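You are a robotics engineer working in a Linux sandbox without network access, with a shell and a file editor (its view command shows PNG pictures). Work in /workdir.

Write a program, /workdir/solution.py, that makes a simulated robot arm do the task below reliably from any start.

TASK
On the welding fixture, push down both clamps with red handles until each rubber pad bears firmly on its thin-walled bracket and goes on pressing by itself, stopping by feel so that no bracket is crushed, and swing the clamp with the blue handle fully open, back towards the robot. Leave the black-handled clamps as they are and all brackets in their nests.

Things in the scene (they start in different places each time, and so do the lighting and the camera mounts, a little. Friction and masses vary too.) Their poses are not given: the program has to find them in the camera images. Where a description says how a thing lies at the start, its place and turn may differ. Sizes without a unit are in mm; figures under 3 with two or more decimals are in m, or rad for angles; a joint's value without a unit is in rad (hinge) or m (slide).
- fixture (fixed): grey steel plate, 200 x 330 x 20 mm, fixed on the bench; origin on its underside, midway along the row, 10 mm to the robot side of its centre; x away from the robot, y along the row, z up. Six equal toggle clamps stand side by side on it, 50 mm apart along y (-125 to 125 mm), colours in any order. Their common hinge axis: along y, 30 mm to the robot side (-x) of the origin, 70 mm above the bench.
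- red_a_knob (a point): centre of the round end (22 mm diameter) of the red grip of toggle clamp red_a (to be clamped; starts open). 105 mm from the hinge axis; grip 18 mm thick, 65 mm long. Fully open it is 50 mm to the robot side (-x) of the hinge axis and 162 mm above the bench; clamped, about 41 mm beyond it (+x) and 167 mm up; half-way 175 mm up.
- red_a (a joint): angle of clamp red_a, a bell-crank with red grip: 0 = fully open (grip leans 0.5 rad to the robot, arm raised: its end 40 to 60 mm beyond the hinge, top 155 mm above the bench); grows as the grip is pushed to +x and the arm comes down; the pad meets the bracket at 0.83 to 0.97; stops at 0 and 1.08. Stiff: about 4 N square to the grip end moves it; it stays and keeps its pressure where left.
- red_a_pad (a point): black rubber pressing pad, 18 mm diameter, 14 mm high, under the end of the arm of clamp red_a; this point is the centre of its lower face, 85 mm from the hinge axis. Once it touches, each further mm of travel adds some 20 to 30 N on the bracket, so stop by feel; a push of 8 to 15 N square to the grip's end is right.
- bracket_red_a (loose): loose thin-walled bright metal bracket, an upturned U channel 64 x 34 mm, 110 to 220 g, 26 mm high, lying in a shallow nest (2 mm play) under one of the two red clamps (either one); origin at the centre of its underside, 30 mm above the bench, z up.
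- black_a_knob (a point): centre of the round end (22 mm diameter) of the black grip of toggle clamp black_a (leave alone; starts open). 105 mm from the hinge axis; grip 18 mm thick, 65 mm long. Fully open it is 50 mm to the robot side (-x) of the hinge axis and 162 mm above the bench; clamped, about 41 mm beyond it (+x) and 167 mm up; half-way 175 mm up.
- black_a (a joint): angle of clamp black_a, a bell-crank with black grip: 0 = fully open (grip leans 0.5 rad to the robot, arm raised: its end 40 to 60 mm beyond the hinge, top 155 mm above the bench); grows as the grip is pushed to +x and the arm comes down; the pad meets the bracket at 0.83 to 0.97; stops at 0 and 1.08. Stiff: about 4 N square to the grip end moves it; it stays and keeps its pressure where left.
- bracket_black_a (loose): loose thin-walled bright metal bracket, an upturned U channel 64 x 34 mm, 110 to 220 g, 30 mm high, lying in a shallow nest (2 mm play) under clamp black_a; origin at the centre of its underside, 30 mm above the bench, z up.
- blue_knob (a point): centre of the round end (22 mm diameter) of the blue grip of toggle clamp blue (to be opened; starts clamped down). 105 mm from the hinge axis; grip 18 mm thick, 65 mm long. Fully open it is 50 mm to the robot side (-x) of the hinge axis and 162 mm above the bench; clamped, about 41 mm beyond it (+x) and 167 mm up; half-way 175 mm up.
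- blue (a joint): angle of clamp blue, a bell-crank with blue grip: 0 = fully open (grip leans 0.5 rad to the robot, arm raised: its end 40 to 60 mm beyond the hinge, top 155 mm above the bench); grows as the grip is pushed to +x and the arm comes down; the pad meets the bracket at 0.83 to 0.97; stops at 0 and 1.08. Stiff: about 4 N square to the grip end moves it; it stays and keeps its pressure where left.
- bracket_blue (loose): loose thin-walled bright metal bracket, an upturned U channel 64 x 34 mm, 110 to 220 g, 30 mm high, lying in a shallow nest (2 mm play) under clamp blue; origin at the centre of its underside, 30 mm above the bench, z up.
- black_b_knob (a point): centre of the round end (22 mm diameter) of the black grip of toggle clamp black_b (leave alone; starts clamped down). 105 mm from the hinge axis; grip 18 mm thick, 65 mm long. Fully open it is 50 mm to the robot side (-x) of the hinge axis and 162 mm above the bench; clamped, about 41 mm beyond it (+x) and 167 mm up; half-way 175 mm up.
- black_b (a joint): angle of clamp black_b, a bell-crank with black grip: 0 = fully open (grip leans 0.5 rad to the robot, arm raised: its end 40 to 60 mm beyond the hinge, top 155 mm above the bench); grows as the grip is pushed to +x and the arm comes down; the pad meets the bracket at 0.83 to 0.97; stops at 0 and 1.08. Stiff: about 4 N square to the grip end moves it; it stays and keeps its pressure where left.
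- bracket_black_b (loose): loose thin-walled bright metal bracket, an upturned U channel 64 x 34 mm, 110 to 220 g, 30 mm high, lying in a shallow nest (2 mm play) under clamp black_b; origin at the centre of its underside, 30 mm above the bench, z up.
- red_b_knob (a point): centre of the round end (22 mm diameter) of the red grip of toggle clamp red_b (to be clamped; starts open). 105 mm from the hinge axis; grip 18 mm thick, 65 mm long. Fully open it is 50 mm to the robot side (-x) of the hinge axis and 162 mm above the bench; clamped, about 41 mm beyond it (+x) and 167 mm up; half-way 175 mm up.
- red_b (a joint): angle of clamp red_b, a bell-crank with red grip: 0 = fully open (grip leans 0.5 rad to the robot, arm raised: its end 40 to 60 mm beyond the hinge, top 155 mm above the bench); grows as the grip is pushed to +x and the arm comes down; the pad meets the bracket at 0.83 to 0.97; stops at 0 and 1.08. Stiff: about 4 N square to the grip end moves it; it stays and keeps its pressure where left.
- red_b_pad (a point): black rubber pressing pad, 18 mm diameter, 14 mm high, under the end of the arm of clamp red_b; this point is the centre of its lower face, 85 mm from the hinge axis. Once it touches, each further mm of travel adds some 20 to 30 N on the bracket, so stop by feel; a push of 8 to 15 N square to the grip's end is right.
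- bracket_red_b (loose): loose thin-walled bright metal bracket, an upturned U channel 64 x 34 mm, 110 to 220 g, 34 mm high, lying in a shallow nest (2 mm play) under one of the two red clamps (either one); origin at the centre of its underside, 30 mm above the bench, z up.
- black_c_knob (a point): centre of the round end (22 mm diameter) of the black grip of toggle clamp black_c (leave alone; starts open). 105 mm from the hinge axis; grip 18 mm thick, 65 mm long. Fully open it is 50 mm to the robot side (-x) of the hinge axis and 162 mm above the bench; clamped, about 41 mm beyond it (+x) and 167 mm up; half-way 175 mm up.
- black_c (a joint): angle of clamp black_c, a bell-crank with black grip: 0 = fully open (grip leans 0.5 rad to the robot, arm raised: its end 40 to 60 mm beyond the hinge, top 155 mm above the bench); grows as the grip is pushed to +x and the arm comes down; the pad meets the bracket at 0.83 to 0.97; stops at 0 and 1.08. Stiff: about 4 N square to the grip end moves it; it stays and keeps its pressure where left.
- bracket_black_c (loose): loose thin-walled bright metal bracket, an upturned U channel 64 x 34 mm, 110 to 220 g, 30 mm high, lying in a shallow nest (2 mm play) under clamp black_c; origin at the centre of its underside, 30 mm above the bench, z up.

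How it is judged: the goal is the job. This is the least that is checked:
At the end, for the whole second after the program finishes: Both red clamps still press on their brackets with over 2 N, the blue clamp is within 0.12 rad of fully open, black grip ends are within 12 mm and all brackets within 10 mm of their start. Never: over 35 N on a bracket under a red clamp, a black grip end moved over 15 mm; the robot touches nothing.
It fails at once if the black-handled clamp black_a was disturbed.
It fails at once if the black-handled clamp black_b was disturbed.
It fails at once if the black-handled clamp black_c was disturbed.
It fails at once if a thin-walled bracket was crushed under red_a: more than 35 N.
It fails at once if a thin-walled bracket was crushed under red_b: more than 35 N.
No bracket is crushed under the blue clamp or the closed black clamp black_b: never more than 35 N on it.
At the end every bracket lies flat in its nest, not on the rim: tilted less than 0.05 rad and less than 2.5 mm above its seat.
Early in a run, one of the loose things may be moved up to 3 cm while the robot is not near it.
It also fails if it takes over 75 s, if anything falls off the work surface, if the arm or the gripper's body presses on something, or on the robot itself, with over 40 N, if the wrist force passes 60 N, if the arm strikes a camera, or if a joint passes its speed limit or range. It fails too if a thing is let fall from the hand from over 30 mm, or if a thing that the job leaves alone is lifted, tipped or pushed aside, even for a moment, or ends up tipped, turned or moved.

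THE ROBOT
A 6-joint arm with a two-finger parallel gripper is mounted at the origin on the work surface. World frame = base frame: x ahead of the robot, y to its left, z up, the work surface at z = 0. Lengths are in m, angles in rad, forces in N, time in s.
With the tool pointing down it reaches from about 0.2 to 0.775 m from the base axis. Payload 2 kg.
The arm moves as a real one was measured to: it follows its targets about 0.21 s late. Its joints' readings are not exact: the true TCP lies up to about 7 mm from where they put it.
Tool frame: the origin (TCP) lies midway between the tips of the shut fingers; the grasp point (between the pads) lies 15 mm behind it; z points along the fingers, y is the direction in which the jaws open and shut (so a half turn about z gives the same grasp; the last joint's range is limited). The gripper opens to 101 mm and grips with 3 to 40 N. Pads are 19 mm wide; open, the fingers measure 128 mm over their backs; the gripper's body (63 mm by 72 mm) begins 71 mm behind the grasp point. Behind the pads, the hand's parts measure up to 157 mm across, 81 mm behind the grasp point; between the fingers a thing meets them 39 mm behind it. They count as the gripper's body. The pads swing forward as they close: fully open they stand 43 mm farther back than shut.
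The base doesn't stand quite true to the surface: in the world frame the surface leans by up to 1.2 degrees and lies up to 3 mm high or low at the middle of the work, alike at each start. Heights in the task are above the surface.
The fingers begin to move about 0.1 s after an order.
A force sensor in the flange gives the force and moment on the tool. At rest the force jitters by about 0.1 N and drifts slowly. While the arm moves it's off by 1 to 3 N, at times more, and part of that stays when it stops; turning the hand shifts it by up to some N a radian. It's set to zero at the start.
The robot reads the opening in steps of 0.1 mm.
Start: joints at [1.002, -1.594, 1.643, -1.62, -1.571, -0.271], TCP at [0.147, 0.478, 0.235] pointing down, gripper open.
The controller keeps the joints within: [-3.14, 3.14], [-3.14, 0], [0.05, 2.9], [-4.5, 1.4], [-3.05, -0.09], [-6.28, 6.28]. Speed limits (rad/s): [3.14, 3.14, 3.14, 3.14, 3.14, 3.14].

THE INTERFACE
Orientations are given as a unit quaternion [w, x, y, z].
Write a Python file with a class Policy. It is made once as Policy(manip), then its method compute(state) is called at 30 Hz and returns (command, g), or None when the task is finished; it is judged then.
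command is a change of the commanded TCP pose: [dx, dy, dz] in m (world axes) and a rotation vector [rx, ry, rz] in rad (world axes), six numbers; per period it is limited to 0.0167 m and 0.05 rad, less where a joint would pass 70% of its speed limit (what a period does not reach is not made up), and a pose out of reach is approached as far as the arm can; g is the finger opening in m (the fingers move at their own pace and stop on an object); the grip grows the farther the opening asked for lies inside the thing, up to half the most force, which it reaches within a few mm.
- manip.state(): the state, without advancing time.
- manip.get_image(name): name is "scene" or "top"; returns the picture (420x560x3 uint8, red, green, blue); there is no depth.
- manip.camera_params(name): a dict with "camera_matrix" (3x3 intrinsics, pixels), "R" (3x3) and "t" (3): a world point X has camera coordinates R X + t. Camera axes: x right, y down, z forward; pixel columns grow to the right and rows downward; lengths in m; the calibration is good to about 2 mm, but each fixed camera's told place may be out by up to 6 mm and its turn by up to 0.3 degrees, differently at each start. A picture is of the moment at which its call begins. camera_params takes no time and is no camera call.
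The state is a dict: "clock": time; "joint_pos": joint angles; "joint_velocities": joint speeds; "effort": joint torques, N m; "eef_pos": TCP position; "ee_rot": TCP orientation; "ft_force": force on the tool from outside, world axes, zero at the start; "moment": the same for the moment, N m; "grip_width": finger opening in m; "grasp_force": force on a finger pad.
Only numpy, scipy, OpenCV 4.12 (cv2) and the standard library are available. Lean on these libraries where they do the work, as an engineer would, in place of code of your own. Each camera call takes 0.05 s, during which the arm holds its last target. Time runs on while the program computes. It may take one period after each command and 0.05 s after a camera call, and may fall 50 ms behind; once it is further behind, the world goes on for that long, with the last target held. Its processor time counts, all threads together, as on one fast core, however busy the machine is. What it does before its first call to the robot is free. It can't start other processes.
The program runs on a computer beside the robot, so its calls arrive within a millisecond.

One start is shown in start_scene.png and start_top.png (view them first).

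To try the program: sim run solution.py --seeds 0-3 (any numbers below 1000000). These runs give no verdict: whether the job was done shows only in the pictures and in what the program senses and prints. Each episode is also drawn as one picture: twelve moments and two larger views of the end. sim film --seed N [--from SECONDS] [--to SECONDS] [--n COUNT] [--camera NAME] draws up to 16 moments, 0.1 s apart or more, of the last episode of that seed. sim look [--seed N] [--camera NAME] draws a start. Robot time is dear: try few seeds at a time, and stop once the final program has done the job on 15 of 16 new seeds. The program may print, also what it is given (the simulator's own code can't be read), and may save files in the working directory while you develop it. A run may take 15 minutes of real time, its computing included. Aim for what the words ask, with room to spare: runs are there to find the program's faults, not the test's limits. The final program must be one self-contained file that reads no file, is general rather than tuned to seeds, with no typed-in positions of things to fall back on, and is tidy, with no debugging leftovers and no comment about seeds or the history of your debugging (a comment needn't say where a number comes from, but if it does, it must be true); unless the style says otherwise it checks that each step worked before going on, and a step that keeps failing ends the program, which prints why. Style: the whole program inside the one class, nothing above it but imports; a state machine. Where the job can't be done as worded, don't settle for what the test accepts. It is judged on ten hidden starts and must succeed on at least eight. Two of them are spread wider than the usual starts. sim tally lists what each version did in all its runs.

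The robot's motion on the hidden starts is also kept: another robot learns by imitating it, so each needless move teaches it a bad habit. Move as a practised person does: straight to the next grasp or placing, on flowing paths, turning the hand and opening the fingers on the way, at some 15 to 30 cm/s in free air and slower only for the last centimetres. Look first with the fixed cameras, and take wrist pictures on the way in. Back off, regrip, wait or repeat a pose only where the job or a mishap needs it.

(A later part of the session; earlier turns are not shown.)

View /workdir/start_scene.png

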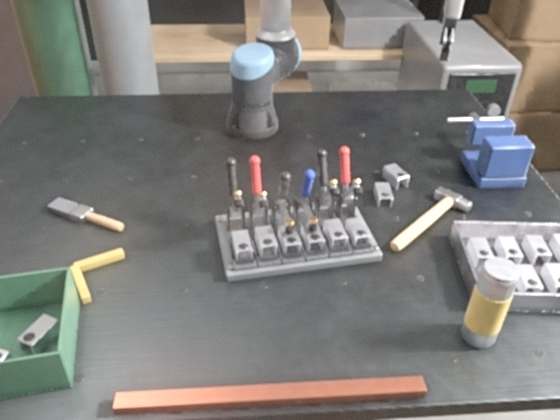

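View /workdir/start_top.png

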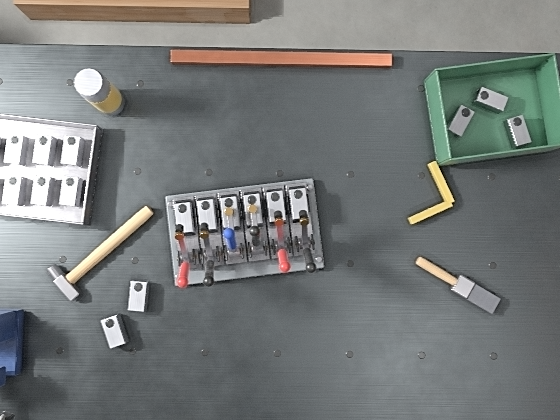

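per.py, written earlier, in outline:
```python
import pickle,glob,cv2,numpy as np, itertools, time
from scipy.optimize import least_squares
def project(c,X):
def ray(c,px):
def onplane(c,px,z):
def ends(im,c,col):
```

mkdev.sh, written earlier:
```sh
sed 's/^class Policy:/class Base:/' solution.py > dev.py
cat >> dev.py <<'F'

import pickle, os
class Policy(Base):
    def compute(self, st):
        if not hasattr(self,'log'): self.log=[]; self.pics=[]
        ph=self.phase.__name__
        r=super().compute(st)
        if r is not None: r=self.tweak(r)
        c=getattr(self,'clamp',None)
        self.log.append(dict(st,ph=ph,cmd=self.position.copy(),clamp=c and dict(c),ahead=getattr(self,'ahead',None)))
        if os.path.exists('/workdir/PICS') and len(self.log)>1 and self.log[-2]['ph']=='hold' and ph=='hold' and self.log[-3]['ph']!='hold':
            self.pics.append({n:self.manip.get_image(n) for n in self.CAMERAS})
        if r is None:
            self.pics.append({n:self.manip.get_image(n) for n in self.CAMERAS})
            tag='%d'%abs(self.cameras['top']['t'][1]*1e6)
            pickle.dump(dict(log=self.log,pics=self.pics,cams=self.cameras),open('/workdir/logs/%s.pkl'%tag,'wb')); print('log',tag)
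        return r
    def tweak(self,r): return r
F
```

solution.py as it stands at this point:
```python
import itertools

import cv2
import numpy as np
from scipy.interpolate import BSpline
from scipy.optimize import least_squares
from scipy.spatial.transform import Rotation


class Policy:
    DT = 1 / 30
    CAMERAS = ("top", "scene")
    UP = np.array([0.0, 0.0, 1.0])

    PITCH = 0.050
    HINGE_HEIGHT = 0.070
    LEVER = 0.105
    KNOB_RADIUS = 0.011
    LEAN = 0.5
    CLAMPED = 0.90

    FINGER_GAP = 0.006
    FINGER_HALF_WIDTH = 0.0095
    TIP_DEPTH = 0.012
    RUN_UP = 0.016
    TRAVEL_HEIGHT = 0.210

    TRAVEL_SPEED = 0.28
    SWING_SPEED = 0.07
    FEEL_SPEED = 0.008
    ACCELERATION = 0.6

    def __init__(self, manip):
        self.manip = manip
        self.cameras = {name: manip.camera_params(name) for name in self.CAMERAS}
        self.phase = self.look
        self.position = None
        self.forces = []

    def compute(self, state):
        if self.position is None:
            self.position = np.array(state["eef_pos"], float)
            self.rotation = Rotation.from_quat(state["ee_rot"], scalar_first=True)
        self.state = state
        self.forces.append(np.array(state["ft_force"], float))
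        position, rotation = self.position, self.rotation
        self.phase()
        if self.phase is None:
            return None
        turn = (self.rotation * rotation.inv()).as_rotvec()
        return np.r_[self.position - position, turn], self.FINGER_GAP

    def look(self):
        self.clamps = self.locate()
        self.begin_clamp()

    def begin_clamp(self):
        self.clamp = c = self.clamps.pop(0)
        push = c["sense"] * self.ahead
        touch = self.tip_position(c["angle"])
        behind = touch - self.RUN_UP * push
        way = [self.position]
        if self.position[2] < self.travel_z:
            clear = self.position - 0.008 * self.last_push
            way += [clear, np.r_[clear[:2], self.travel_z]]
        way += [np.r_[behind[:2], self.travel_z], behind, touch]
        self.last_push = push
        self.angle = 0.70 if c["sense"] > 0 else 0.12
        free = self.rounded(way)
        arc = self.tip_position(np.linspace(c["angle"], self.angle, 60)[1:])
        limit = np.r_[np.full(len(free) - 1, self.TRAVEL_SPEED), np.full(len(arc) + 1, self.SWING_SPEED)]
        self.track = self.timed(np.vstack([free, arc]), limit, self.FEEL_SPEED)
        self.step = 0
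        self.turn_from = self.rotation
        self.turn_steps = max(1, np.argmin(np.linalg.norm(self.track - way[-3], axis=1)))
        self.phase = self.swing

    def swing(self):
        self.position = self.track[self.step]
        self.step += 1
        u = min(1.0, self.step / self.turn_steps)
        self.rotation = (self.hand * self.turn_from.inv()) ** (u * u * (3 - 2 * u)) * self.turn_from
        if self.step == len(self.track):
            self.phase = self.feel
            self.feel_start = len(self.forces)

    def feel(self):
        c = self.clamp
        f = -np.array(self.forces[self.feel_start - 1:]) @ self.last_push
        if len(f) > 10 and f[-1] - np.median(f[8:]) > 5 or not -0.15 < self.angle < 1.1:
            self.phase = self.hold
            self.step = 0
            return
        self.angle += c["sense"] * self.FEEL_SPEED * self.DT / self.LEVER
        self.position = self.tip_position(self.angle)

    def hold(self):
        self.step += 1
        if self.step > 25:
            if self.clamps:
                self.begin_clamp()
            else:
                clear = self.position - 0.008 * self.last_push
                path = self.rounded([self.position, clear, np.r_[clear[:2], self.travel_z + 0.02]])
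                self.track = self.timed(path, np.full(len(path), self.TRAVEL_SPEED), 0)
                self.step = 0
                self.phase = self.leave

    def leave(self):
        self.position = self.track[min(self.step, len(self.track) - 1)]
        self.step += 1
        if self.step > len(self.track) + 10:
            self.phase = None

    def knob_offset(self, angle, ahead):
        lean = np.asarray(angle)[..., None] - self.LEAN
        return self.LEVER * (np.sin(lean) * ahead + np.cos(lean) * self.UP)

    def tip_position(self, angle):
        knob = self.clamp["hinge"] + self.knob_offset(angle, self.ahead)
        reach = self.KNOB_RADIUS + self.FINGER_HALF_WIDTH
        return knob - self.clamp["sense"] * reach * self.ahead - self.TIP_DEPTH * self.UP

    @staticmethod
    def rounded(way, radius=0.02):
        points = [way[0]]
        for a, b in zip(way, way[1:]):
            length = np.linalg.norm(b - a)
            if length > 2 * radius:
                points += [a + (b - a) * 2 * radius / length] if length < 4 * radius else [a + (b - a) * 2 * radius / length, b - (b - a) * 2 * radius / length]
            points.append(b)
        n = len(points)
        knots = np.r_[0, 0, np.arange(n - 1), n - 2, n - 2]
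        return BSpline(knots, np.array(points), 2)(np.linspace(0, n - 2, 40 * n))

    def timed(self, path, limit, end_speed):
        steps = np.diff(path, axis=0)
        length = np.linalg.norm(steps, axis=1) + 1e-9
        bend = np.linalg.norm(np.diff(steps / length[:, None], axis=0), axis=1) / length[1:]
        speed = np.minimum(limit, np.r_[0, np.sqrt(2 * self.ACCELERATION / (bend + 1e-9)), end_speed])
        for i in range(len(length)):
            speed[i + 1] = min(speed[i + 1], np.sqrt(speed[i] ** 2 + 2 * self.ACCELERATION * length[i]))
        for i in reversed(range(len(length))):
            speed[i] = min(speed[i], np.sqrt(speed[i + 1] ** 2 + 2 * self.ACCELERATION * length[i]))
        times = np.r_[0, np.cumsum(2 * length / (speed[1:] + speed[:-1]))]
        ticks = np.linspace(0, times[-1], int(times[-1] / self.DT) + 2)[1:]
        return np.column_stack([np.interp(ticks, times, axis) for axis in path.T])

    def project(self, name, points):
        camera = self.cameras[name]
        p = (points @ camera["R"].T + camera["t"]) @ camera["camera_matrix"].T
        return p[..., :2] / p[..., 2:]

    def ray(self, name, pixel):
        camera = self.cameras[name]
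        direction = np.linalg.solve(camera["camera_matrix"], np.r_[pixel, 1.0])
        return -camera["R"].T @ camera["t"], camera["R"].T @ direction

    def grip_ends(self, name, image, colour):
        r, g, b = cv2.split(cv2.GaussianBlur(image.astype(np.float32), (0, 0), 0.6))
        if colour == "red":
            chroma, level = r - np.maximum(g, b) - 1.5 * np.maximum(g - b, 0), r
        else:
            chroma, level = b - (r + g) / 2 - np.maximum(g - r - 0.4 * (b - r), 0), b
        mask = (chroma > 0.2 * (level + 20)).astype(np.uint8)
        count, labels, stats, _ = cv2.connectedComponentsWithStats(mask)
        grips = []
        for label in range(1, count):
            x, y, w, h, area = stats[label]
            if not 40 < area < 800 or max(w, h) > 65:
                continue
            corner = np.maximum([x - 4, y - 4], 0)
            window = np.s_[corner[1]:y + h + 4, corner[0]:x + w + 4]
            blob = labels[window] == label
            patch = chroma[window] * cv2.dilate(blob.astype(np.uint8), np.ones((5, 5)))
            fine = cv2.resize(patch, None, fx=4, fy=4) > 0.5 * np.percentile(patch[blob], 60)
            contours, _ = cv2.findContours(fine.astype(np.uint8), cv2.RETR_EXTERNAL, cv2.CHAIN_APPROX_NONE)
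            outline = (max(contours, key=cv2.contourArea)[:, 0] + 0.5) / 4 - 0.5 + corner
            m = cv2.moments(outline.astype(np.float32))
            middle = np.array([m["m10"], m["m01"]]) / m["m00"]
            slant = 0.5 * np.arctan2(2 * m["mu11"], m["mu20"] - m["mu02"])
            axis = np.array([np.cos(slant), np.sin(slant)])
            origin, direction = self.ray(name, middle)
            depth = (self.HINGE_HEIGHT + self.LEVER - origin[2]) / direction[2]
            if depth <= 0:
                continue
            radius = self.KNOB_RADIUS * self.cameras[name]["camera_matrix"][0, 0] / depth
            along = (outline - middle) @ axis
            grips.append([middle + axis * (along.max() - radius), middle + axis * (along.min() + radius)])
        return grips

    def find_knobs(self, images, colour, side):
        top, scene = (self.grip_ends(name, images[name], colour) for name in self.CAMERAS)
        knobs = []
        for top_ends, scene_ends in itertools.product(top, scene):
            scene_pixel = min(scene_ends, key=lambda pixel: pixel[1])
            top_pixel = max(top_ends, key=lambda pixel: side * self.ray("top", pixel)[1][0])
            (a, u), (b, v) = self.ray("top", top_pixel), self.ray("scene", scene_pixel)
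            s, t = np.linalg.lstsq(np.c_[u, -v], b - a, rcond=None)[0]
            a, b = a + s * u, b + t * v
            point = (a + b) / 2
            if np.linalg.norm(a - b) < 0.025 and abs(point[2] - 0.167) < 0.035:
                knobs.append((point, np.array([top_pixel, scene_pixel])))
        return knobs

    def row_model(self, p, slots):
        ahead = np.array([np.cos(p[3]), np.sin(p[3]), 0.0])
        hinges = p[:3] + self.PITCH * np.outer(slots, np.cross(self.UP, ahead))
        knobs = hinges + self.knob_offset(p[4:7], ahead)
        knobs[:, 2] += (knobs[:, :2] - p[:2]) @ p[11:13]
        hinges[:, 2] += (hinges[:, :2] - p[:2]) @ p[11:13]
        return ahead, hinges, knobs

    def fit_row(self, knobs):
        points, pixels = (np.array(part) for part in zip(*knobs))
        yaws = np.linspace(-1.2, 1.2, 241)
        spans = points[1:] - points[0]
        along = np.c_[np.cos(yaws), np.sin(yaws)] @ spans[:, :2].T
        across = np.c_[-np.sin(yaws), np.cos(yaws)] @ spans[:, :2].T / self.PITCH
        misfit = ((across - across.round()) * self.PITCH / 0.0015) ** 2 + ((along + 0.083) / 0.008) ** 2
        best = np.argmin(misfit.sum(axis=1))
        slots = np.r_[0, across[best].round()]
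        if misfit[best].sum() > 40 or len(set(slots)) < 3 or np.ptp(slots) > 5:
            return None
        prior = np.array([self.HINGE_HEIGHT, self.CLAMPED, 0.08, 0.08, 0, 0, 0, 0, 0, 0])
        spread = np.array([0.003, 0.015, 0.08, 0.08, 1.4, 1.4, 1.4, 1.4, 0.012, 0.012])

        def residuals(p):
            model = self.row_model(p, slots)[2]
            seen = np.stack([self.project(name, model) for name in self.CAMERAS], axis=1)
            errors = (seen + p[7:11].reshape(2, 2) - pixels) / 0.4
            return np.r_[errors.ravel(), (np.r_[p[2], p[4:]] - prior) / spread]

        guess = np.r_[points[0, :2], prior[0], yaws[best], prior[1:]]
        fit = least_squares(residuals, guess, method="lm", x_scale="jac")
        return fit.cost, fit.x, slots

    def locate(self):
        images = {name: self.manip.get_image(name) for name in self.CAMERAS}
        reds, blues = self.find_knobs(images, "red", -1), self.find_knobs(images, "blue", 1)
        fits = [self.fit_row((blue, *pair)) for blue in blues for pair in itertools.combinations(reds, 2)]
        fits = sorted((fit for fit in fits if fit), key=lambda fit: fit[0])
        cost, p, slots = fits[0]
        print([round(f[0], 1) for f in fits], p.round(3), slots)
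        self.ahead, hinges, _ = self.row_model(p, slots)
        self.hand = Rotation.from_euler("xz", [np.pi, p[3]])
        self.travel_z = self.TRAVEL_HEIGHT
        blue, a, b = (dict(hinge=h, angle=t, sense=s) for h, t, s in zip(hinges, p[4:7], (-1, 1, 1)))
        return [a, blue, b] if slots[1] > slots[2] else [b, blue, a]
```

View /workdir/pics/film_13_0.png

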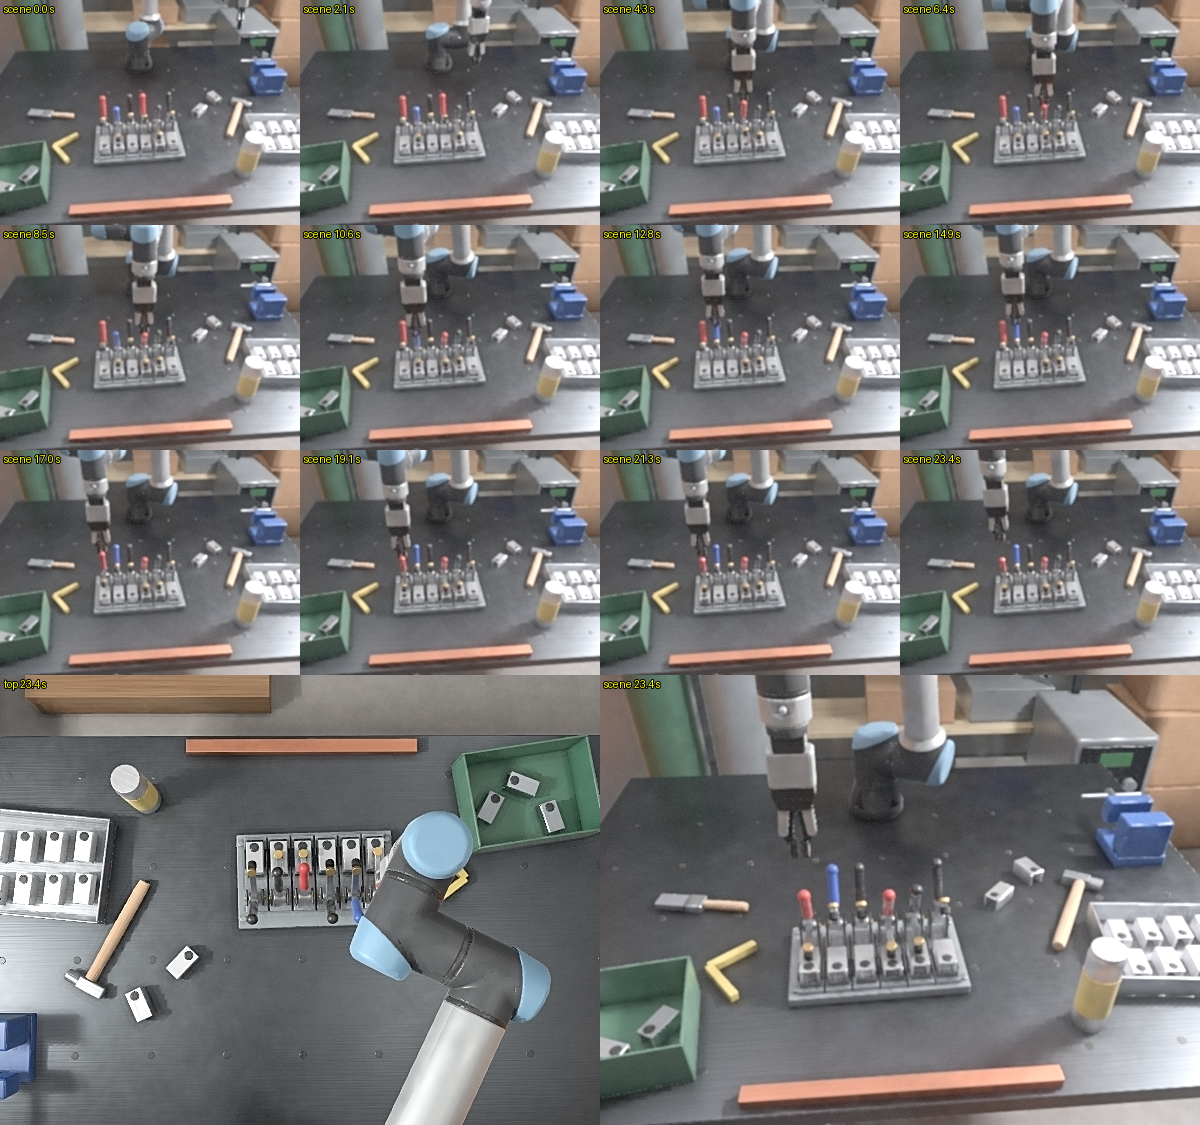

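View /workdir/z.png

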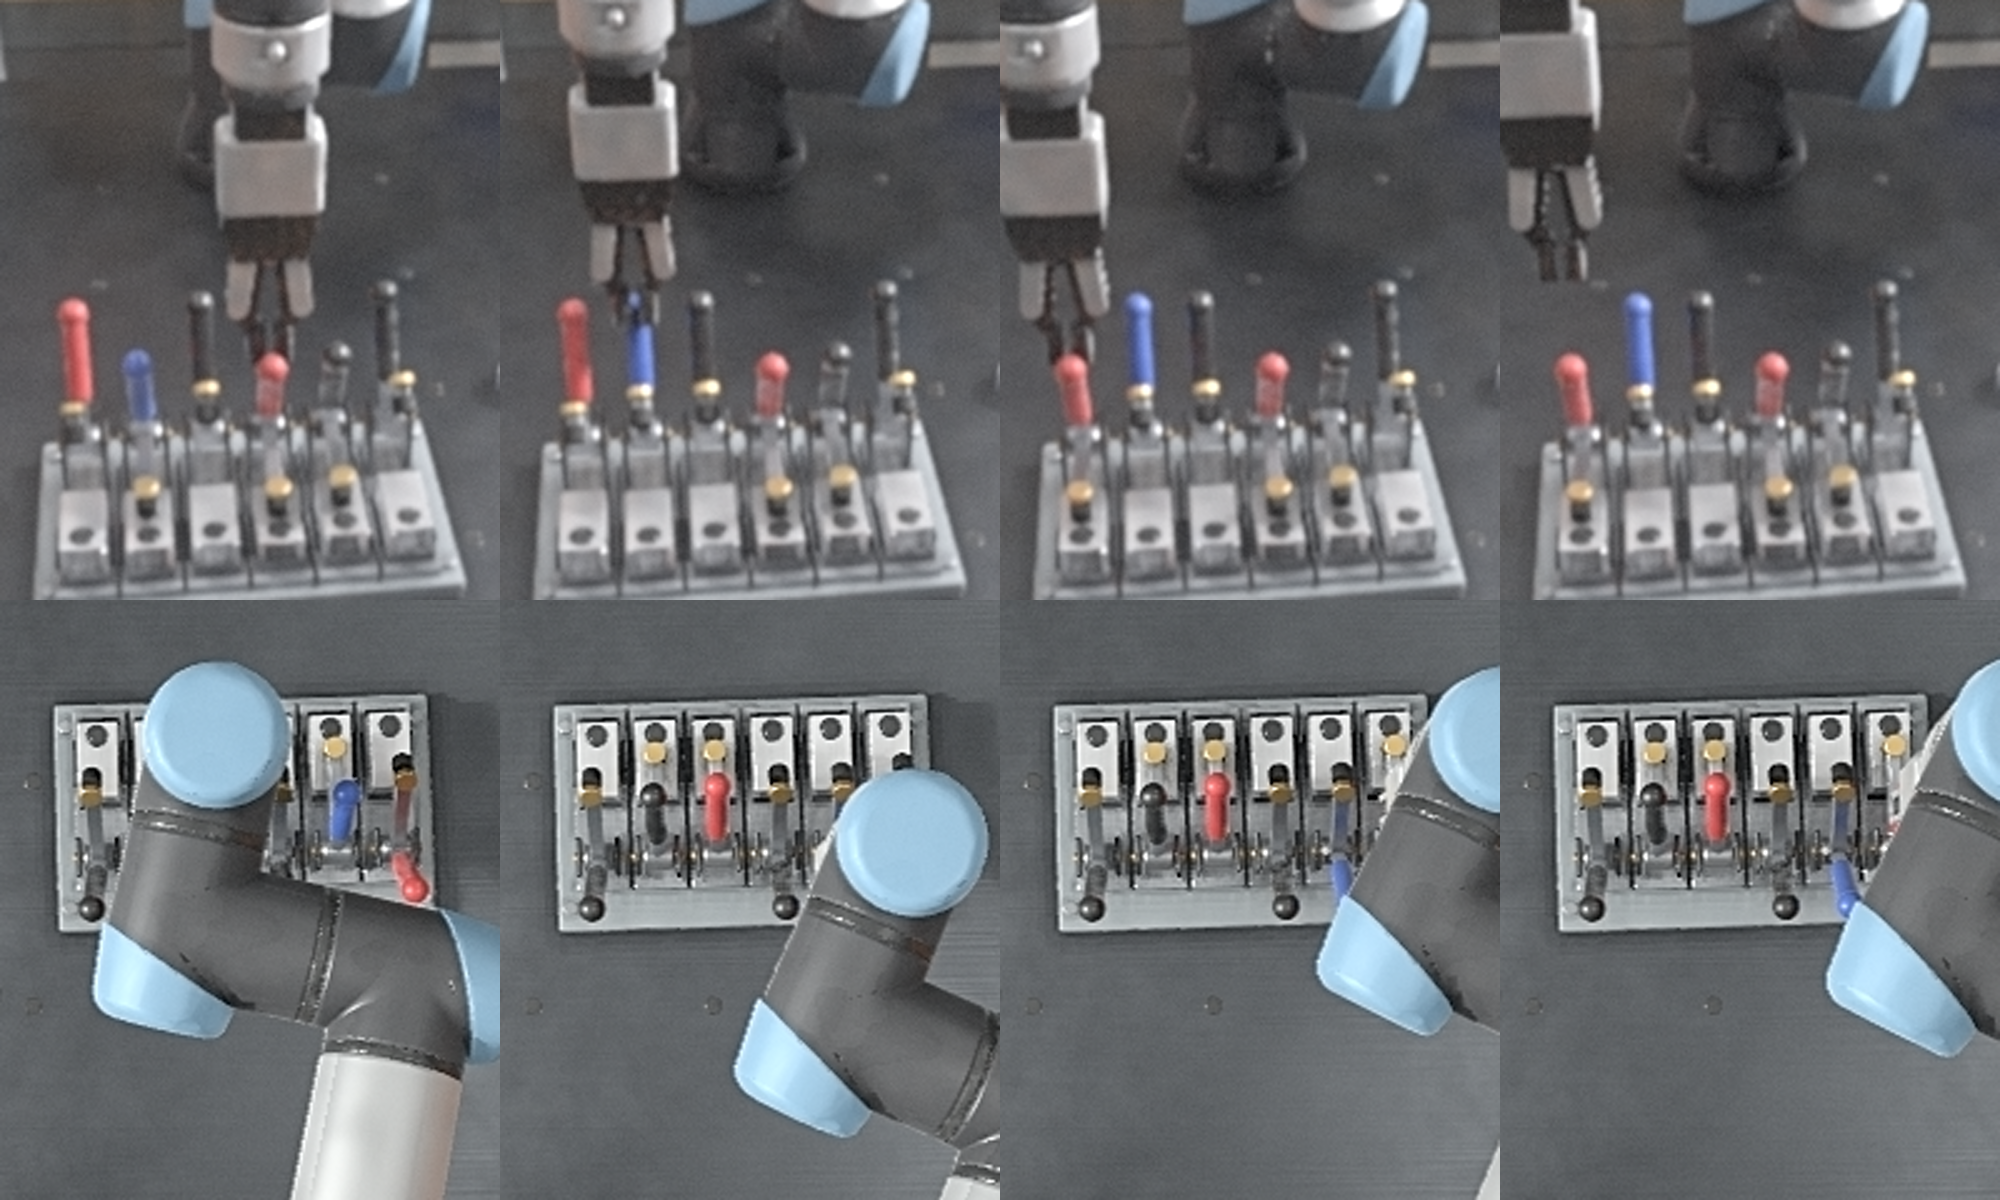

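```bash
cd /workdir; cat > tip.py <<'E'
import pickle,sys,numpy as np,cv2
from per import project
out=[]
for tag in sys.argv[1:]:
  d=pickle.load(open(f'logs/{tag}.pkl','rb')); L=d['log']; c=d['cams']['scene']
  idx=[i for i in range(2,len(L)) if L[i]['ph']=='hold' and L[i-1]['ph']=='hold' and L[i-2]['ph']!='hold']+[len(L)-1]
  ims=[]
  for p,i in zip(d['pics'],idx[-len(d['pics']):]):
    e=L[i]['eef_pos']; a=L[i]['ahead']; l=np.cross([0,0,1],a)
    q=project(c,e).round().astype(int); k=9
    im=p['scene'][q[1]-55:q[1]+25,q[0]-27:q[0]+27,::-1]
    im=cv2.resize(np.clip((im.astype(float)-25)*2.2,0,255).astype(np.uint8),None,fx=k,fy=k,interpolation=cv2.INTER_CUBIC)
    P=np.array([e+a*.0095*s+l*.0165*t for s,t in((1,1),(1,-1),(-1,-1),(-1,1))])
    cv2.polylines(im,[((project(c,P)-q+[27.5,55.5])*k).astype(np.int32)],True,(0,255,0),1); ims.append(im)
  out.append(np.hstack(ims))
cv2.imwrite('z.png',np.vstack(out) if len(ims)>1 else np.vstack([np.hstack(out[i:i+4]) for i in range(0,len(out),4)]))
E
python3 tip.py 589804
```

View /workdir/z.png

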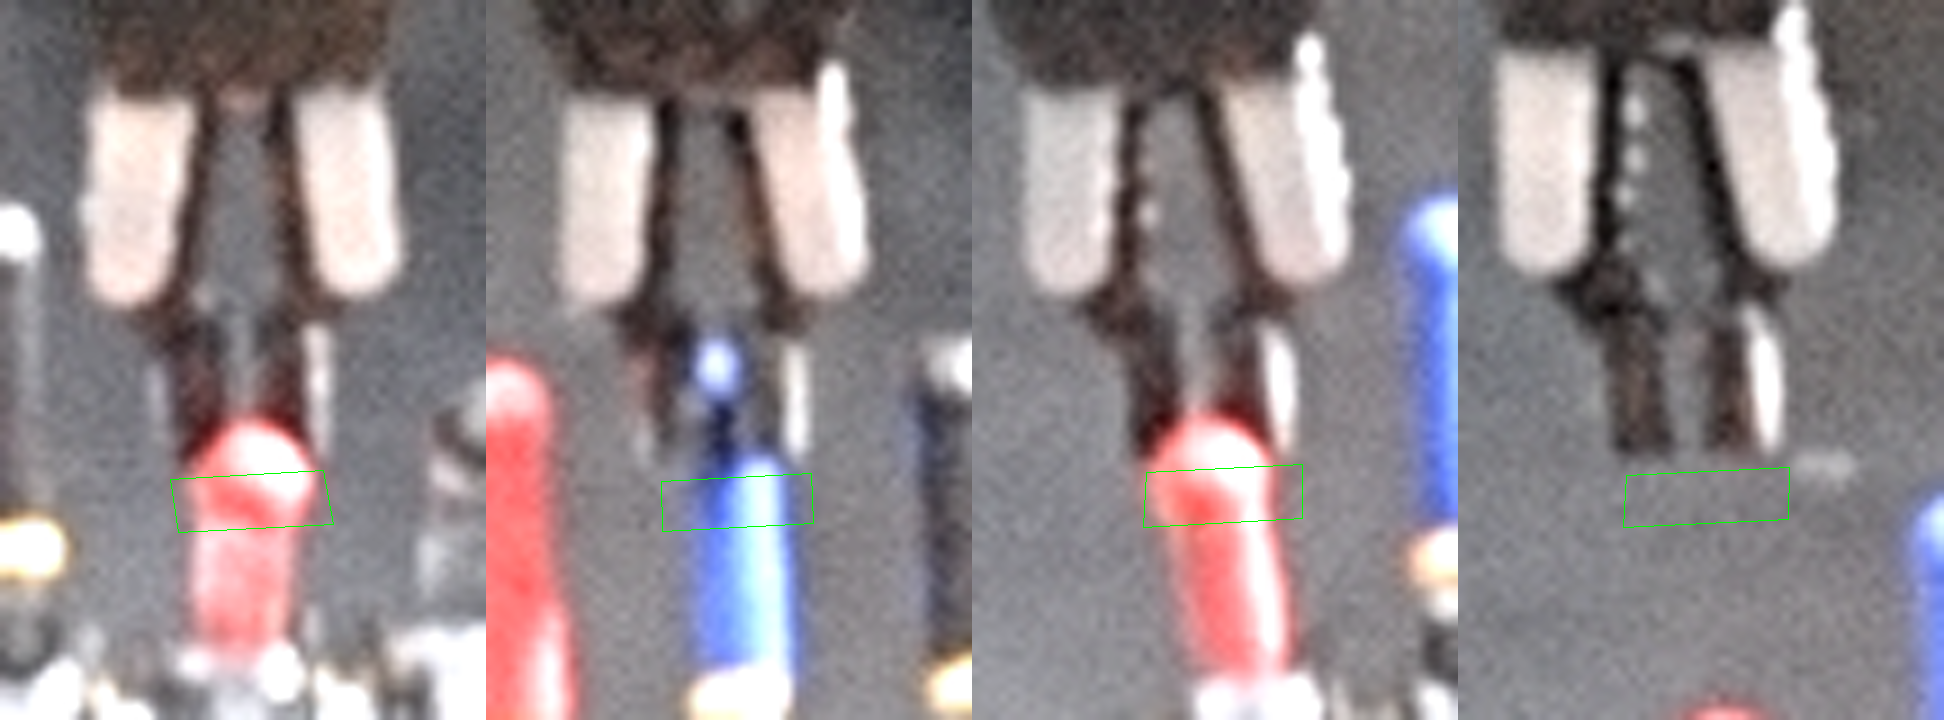

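```bash
cd /workdir; python3 - <<'E'
s=open('solution.py').read()
a=s.index("    def begin_clamp"); b=s.index("    @staticmethod\n    def rounded")
s=s[:a]+'''    def begin_clamp(self):
        way = self.way_out() if self.clamp else [self.position]
        self.clamp = c = self.clamps.pop(0)
        self.angle = c["angle"] - c["sense"] * self.RUN_UP
        behind = self.tip_position(self.angle)
        self.angle += c["sense"] * 0.06
        way += [np.r_[behind[:2], self.TRAVEL_HEIGHT], behind, self.tip_position(self.angle)]
        self.track = self.timed(self.rounded(way), self.TRAVEL_SPEED, self.TOUCH_SPEED)
        self.step = 0
        self.turn_from = self.rotation
        self.turn_steps = max(1, np.argmin(np.linalg.norm(self.track - way[-3], axis=1)))
        self.phase = self.approach

    def way_out(self):
        clear = self.position - 0.006 * self.clamp["sense"] * self.ahead
        return [self.position, clear, np.r_[clear[:2], self.TRAVEL_HEIGHT]]

    def approach(self):
        self.position = self.track[self.step]
        self.step += 1
        u = min(1.0, self.step / self.turn_steps)
        self.rotation = (self.hand * self.turn_from.inv()) ** (u * u * (3 - 2 * u)) * self.turn_from
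        if self.step == len(self.track):
            self.tare = np.median(self.forces[-8:], axis=0)
            self.speed = self.TOUCH_SPEED
            self.lateness = None
            self.phase = self.swing

    def push(self):
        lean = self.angle - self.LEAN
        square = self.clamp["sense"] * (np.cos(lean) * self.ahead - np.sin(lean) * self.UP)
        return (self.tare - self.forces[-1]) @ square

    def advance(self, distance):
        self.angle += self.clamp["sense"] * distance / self.LEVER
        self.position = self.tip_position(self.angle)

    def swing(self):
        c = self.clamp
        if self.lateness is None and self.push() > 2.5:
            self.lateness = c["sense"] * (self.state["eef_pos"] - self.tip_position(c["angle"])) @ self.ahead
            print("late", round(self.lateness * 1e3, 1))
        slow_at, crawl = (0.76, self.FEEL_SPEED) if c["sense"] > 0 else (0.09, 0.008)
        left = c["sense"] * (slow_at - self.angle) * self.LEVER + (self.lateness or 0)
        limit = self.TOUCH_SPEED if self.lateness is None else self.SWING_SPEED
        self.speed = min(limit, self.speed + 0.3 * self.DT, np.sqrt(crawl ** 2 + 0.4 * max(left, 0)))
        self.advance(self.speed * self.DT)
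        if left <= 0:
            self.pushes = []
            self.phase = self.feel

    def feel(self):
        self.pushes.append(self.push())
        rise = self.pushes[-1] - np.median(self.pushes[-20:])
        if rise > 2 or self.pushes[-1] > 10 or not -0.2 < self.angle < 1.15:
            print("stop", round(self.angle, 3), np.round(self.pushes[-4:], 1))
            self.advance(-self.speed * 0.24 + (11 - self.pushes[-1]) / 14000)
            self.phase = self.hold
            self.step = 0
            return
        self.advance(self.speed * self.DT)

    def hold(self):
        self.step += 1
        if self.step > 15:
            print("held", round(self.push(), 1))
            if self.clamps:
                self.begin_clamp()
            else:
                self.track = self.timed(self.rounded(self.way_out()), self.TRAVEL_SPEED, 0)
                self.step = 0
                self.phase = self.leave

    def leave(self):
        self.position = self.track[min(self.step, len(self.track) - 1)]
        self.step += 1
        if self.step > len(self.track) + 10:
            self.phase = None

    def knob_offset(self, angle, ahead):
        lean = np.asarray(angle)[..., None] - self.LEAN
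        return self.LEVER * (np.sin(lean) * ahead + np.cos(lean) * self.UP)

    def tip_position(self, angle):
        sense = self.clamp["sense"]
        lean = sense * (angle - self.LEAN)
        depth = self.TIP_DEPTH + 0.020 * np.clip(-lean - 0.05, 0, 0.45)
        reach = max(self.KNOB_RADIUS, depth * np.tan(lean) + 0.009 / np.cos(lean)) + self.FINGER_HALF_WIDTH
        knob = self.clamp["hinge"] + self.knob_offset(angle, self.ahead)
        return knob - sense * reach * self.ahead - depth * self.UP

'''+s[b:]
s=s.replace("TIP_DEPTH = 0.012","TIP_DEPTH = 0.016").replace("RUN_UP = 0.016","RUN_UP = 0.18").replace("FEEL_SPEED = 0.008","TOUCH_SPEED = 0.04\n    FEEL_SPEED = 0.004").replace("SWING_SPEED = 0.07","SWING_SPEED = 0.09").replace("        self.forces = []","        self.forces = []\n        self.clamp = None").replace("        self.travel_z = self.TRAVEL_HEIGHT\n","").replace("print([round(f[0], 1) for f in fits], p.round(3), slots)","print(round(cost, 1), p.round(3).tolist(), slots); self.fit = p")
open('solution.py','w').write(s)
s=open('mkdev.sh').read()
s=s.replace("        if r is None:\n","""        if os.path.exists('/workdir/PICS') and ph=='approach' and len(self.clamps)==2 and len(self.track)-self.step in (24,16,8):
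            self.log[-1]['img']=self.manip.get_image('scene')
        if r is None:
""").replace("cams=self.cameras","cams=self.cameras,fit=self.fit")
open('mkdev.sh','w').write(s)
E
sh mkdev.sh; rm logs/*; sim run dev.py --seeds 0-5
```

```text
seed 0: ran (29.82 s)
  peaks (forces smoothed over 0.04 s; joint_speed as a share of its limit): {'wrist_N': 10.55, 'joint_speed': 0.22}
  printed:
    9.3 [0.589, -0.103, 0.074, 0.03, 0.869, 0.138, 0.148, -0.286, -1.81, -0.367, -2.212, 0.017, 0.004] [ 0. -1.  2.]
    late 1.6
    stop 1.072 [5.1 5.6 6.4 7.5]
    held 7.2
    late -0.7
    stop -0.068 [4.7 4.5 6.3 7. ]
    held 6.4
    late 2.8
    stop 0.973 [5.  5.9 6.5 7.3]
    held 7.5
    log 589804
seed 1: ran (25.58 s)
  peaks (forces smoothed over 0.04 s; joint_speed as a share of its limit): {'wrist_N': 11.71, 'joint_speed': 0.21}
  printed:
    3.8 [0.523, 0.187, 0.068, 0.362, 0.891, 0.054, 0.017, -1.974, 0.064, -2.047, 0.988, 0.004, 0.01] [ 0. -2. -1.]
    late 2.7
    stop 1.007 [5.3 5.9 6.5 7.5]
    held 7.4
    late -0.8
    stop -0.03 [5.3 6.3 6.8 7.7]
    held 6.7
    late 2.9
    stop 0.904 [5.5 6.  6.6 7.7]
    held 7.8
    log 585559
seed 2: ran (28.75 s)
  peaks (forces smoothed over 0.04 s; joint_speed as a share of its limit): {'wrist_N': 11.03, 'joint_speed': 0.22}
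  printed:
    4.4 [0.635, -0.161, 0.071, 0.158, 0.882, 0.126, 0.06, 1.056, -1.085, 0.567, -0.305, 0.012, -0.007] [0. 2. 4.]
    late -2.1
    stop 1.0 [5.2 6.1 6.8 7.9]
    held 7.7
    late 4.2
    stop -0.102 [5.1 6.3 6.8 7.8]
    held 7.1
    late -2.0
    stop 0.908 [4.6 5.5 6.3 7. ]
    held 7.0
    log 592441
seed 3: ran (26.72 s)
  peaks (forces smoothed over 0.04 s; joint_speed as a share of its limit): {'wrist_N': 10.75, 'joint_speed': 0.21}
  printed:
    4.3 [0.598, 0.167, 0.071, -0.049, 0.882, 0.065, 0.031, 0.546, -0.718, 0.655, 0.003, 0.014, 0.013] [ 0. -2. -4.]
    late 1.5
    stop 0.903 [4.9 5.6 6.5 7.2]
    held 7.3
    late 0.4
    stop -0.056 [5.4 6.5 7.  8. ]
    held 7.3
    late 1.6
    stop 0.997 [4.5 4.9 5.9 6.6]
    held 7.3
    log 568215
seed 4: ran (27.68 s)
  peaks (forces smoothed over 0.04 s; joint_speed as a share of its limit): {'wrist_N': 10.86, 'joint_speed': 0.22}
  printed:
    5.1 [0.507, 0.194, 0.073, 0.082, 0.879, 0.08, 0.034, 0.014, -0.964, -0.116, -1.574, 0.013, 0.01] [ 0. -3. -1.]
    late 5.4
    stop 1.073 [5.4 6.1 6.8 7.4]
    held 7.7
    late -3.2
    stop -0.026 [4.8 4.7 5.6 6.7]
    held 5.7
    late 6.7
    stop 0.972 [5.6 6.2 7.3 7.9]
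    held 8.3
    log 592078
seed 5: ran (27.65 s)
  peaks (forces smoothed over 0.04 s; joint_speed as a share of its limit): {'wrist_N': 10.44, 'joint_speed': 0.22}
  printed:
    2.4 [0.503, -0.068, 0.07, -0.548, 0.884, 0.111, 0.145, -0.799, -0.281, -0.867, -0.248, 0.004, -0.008] [0. 2. 1.]
    late 0.3
    stop 0.92 [5.9 6.6 7.3 8. ]
    held 7.9
    late -0.6
    stop -0.037 [5.5 6.1 6.9 7.7]
    held 6.7
    late 0.4
    stop 1.029 [4.9 5.4 6.1 6.9]
    held 7.2
    log 576876
seed 0 drawn, picture: /workdir/pics/film_19_0.png
seed 1 drawn, picture: /workdir/pics/film_19_1.png
seed 2 drawn, picture: /workdir/pics/film_19_2.png
seed 3 drawn, picture: /workdir/pics/film_19_3.png
seed 4 drawn, picture: /workdir/pics/film_19_4.png
seed 5 drawn, picture: /workdir/pics/film_19_5.png
6 run
```

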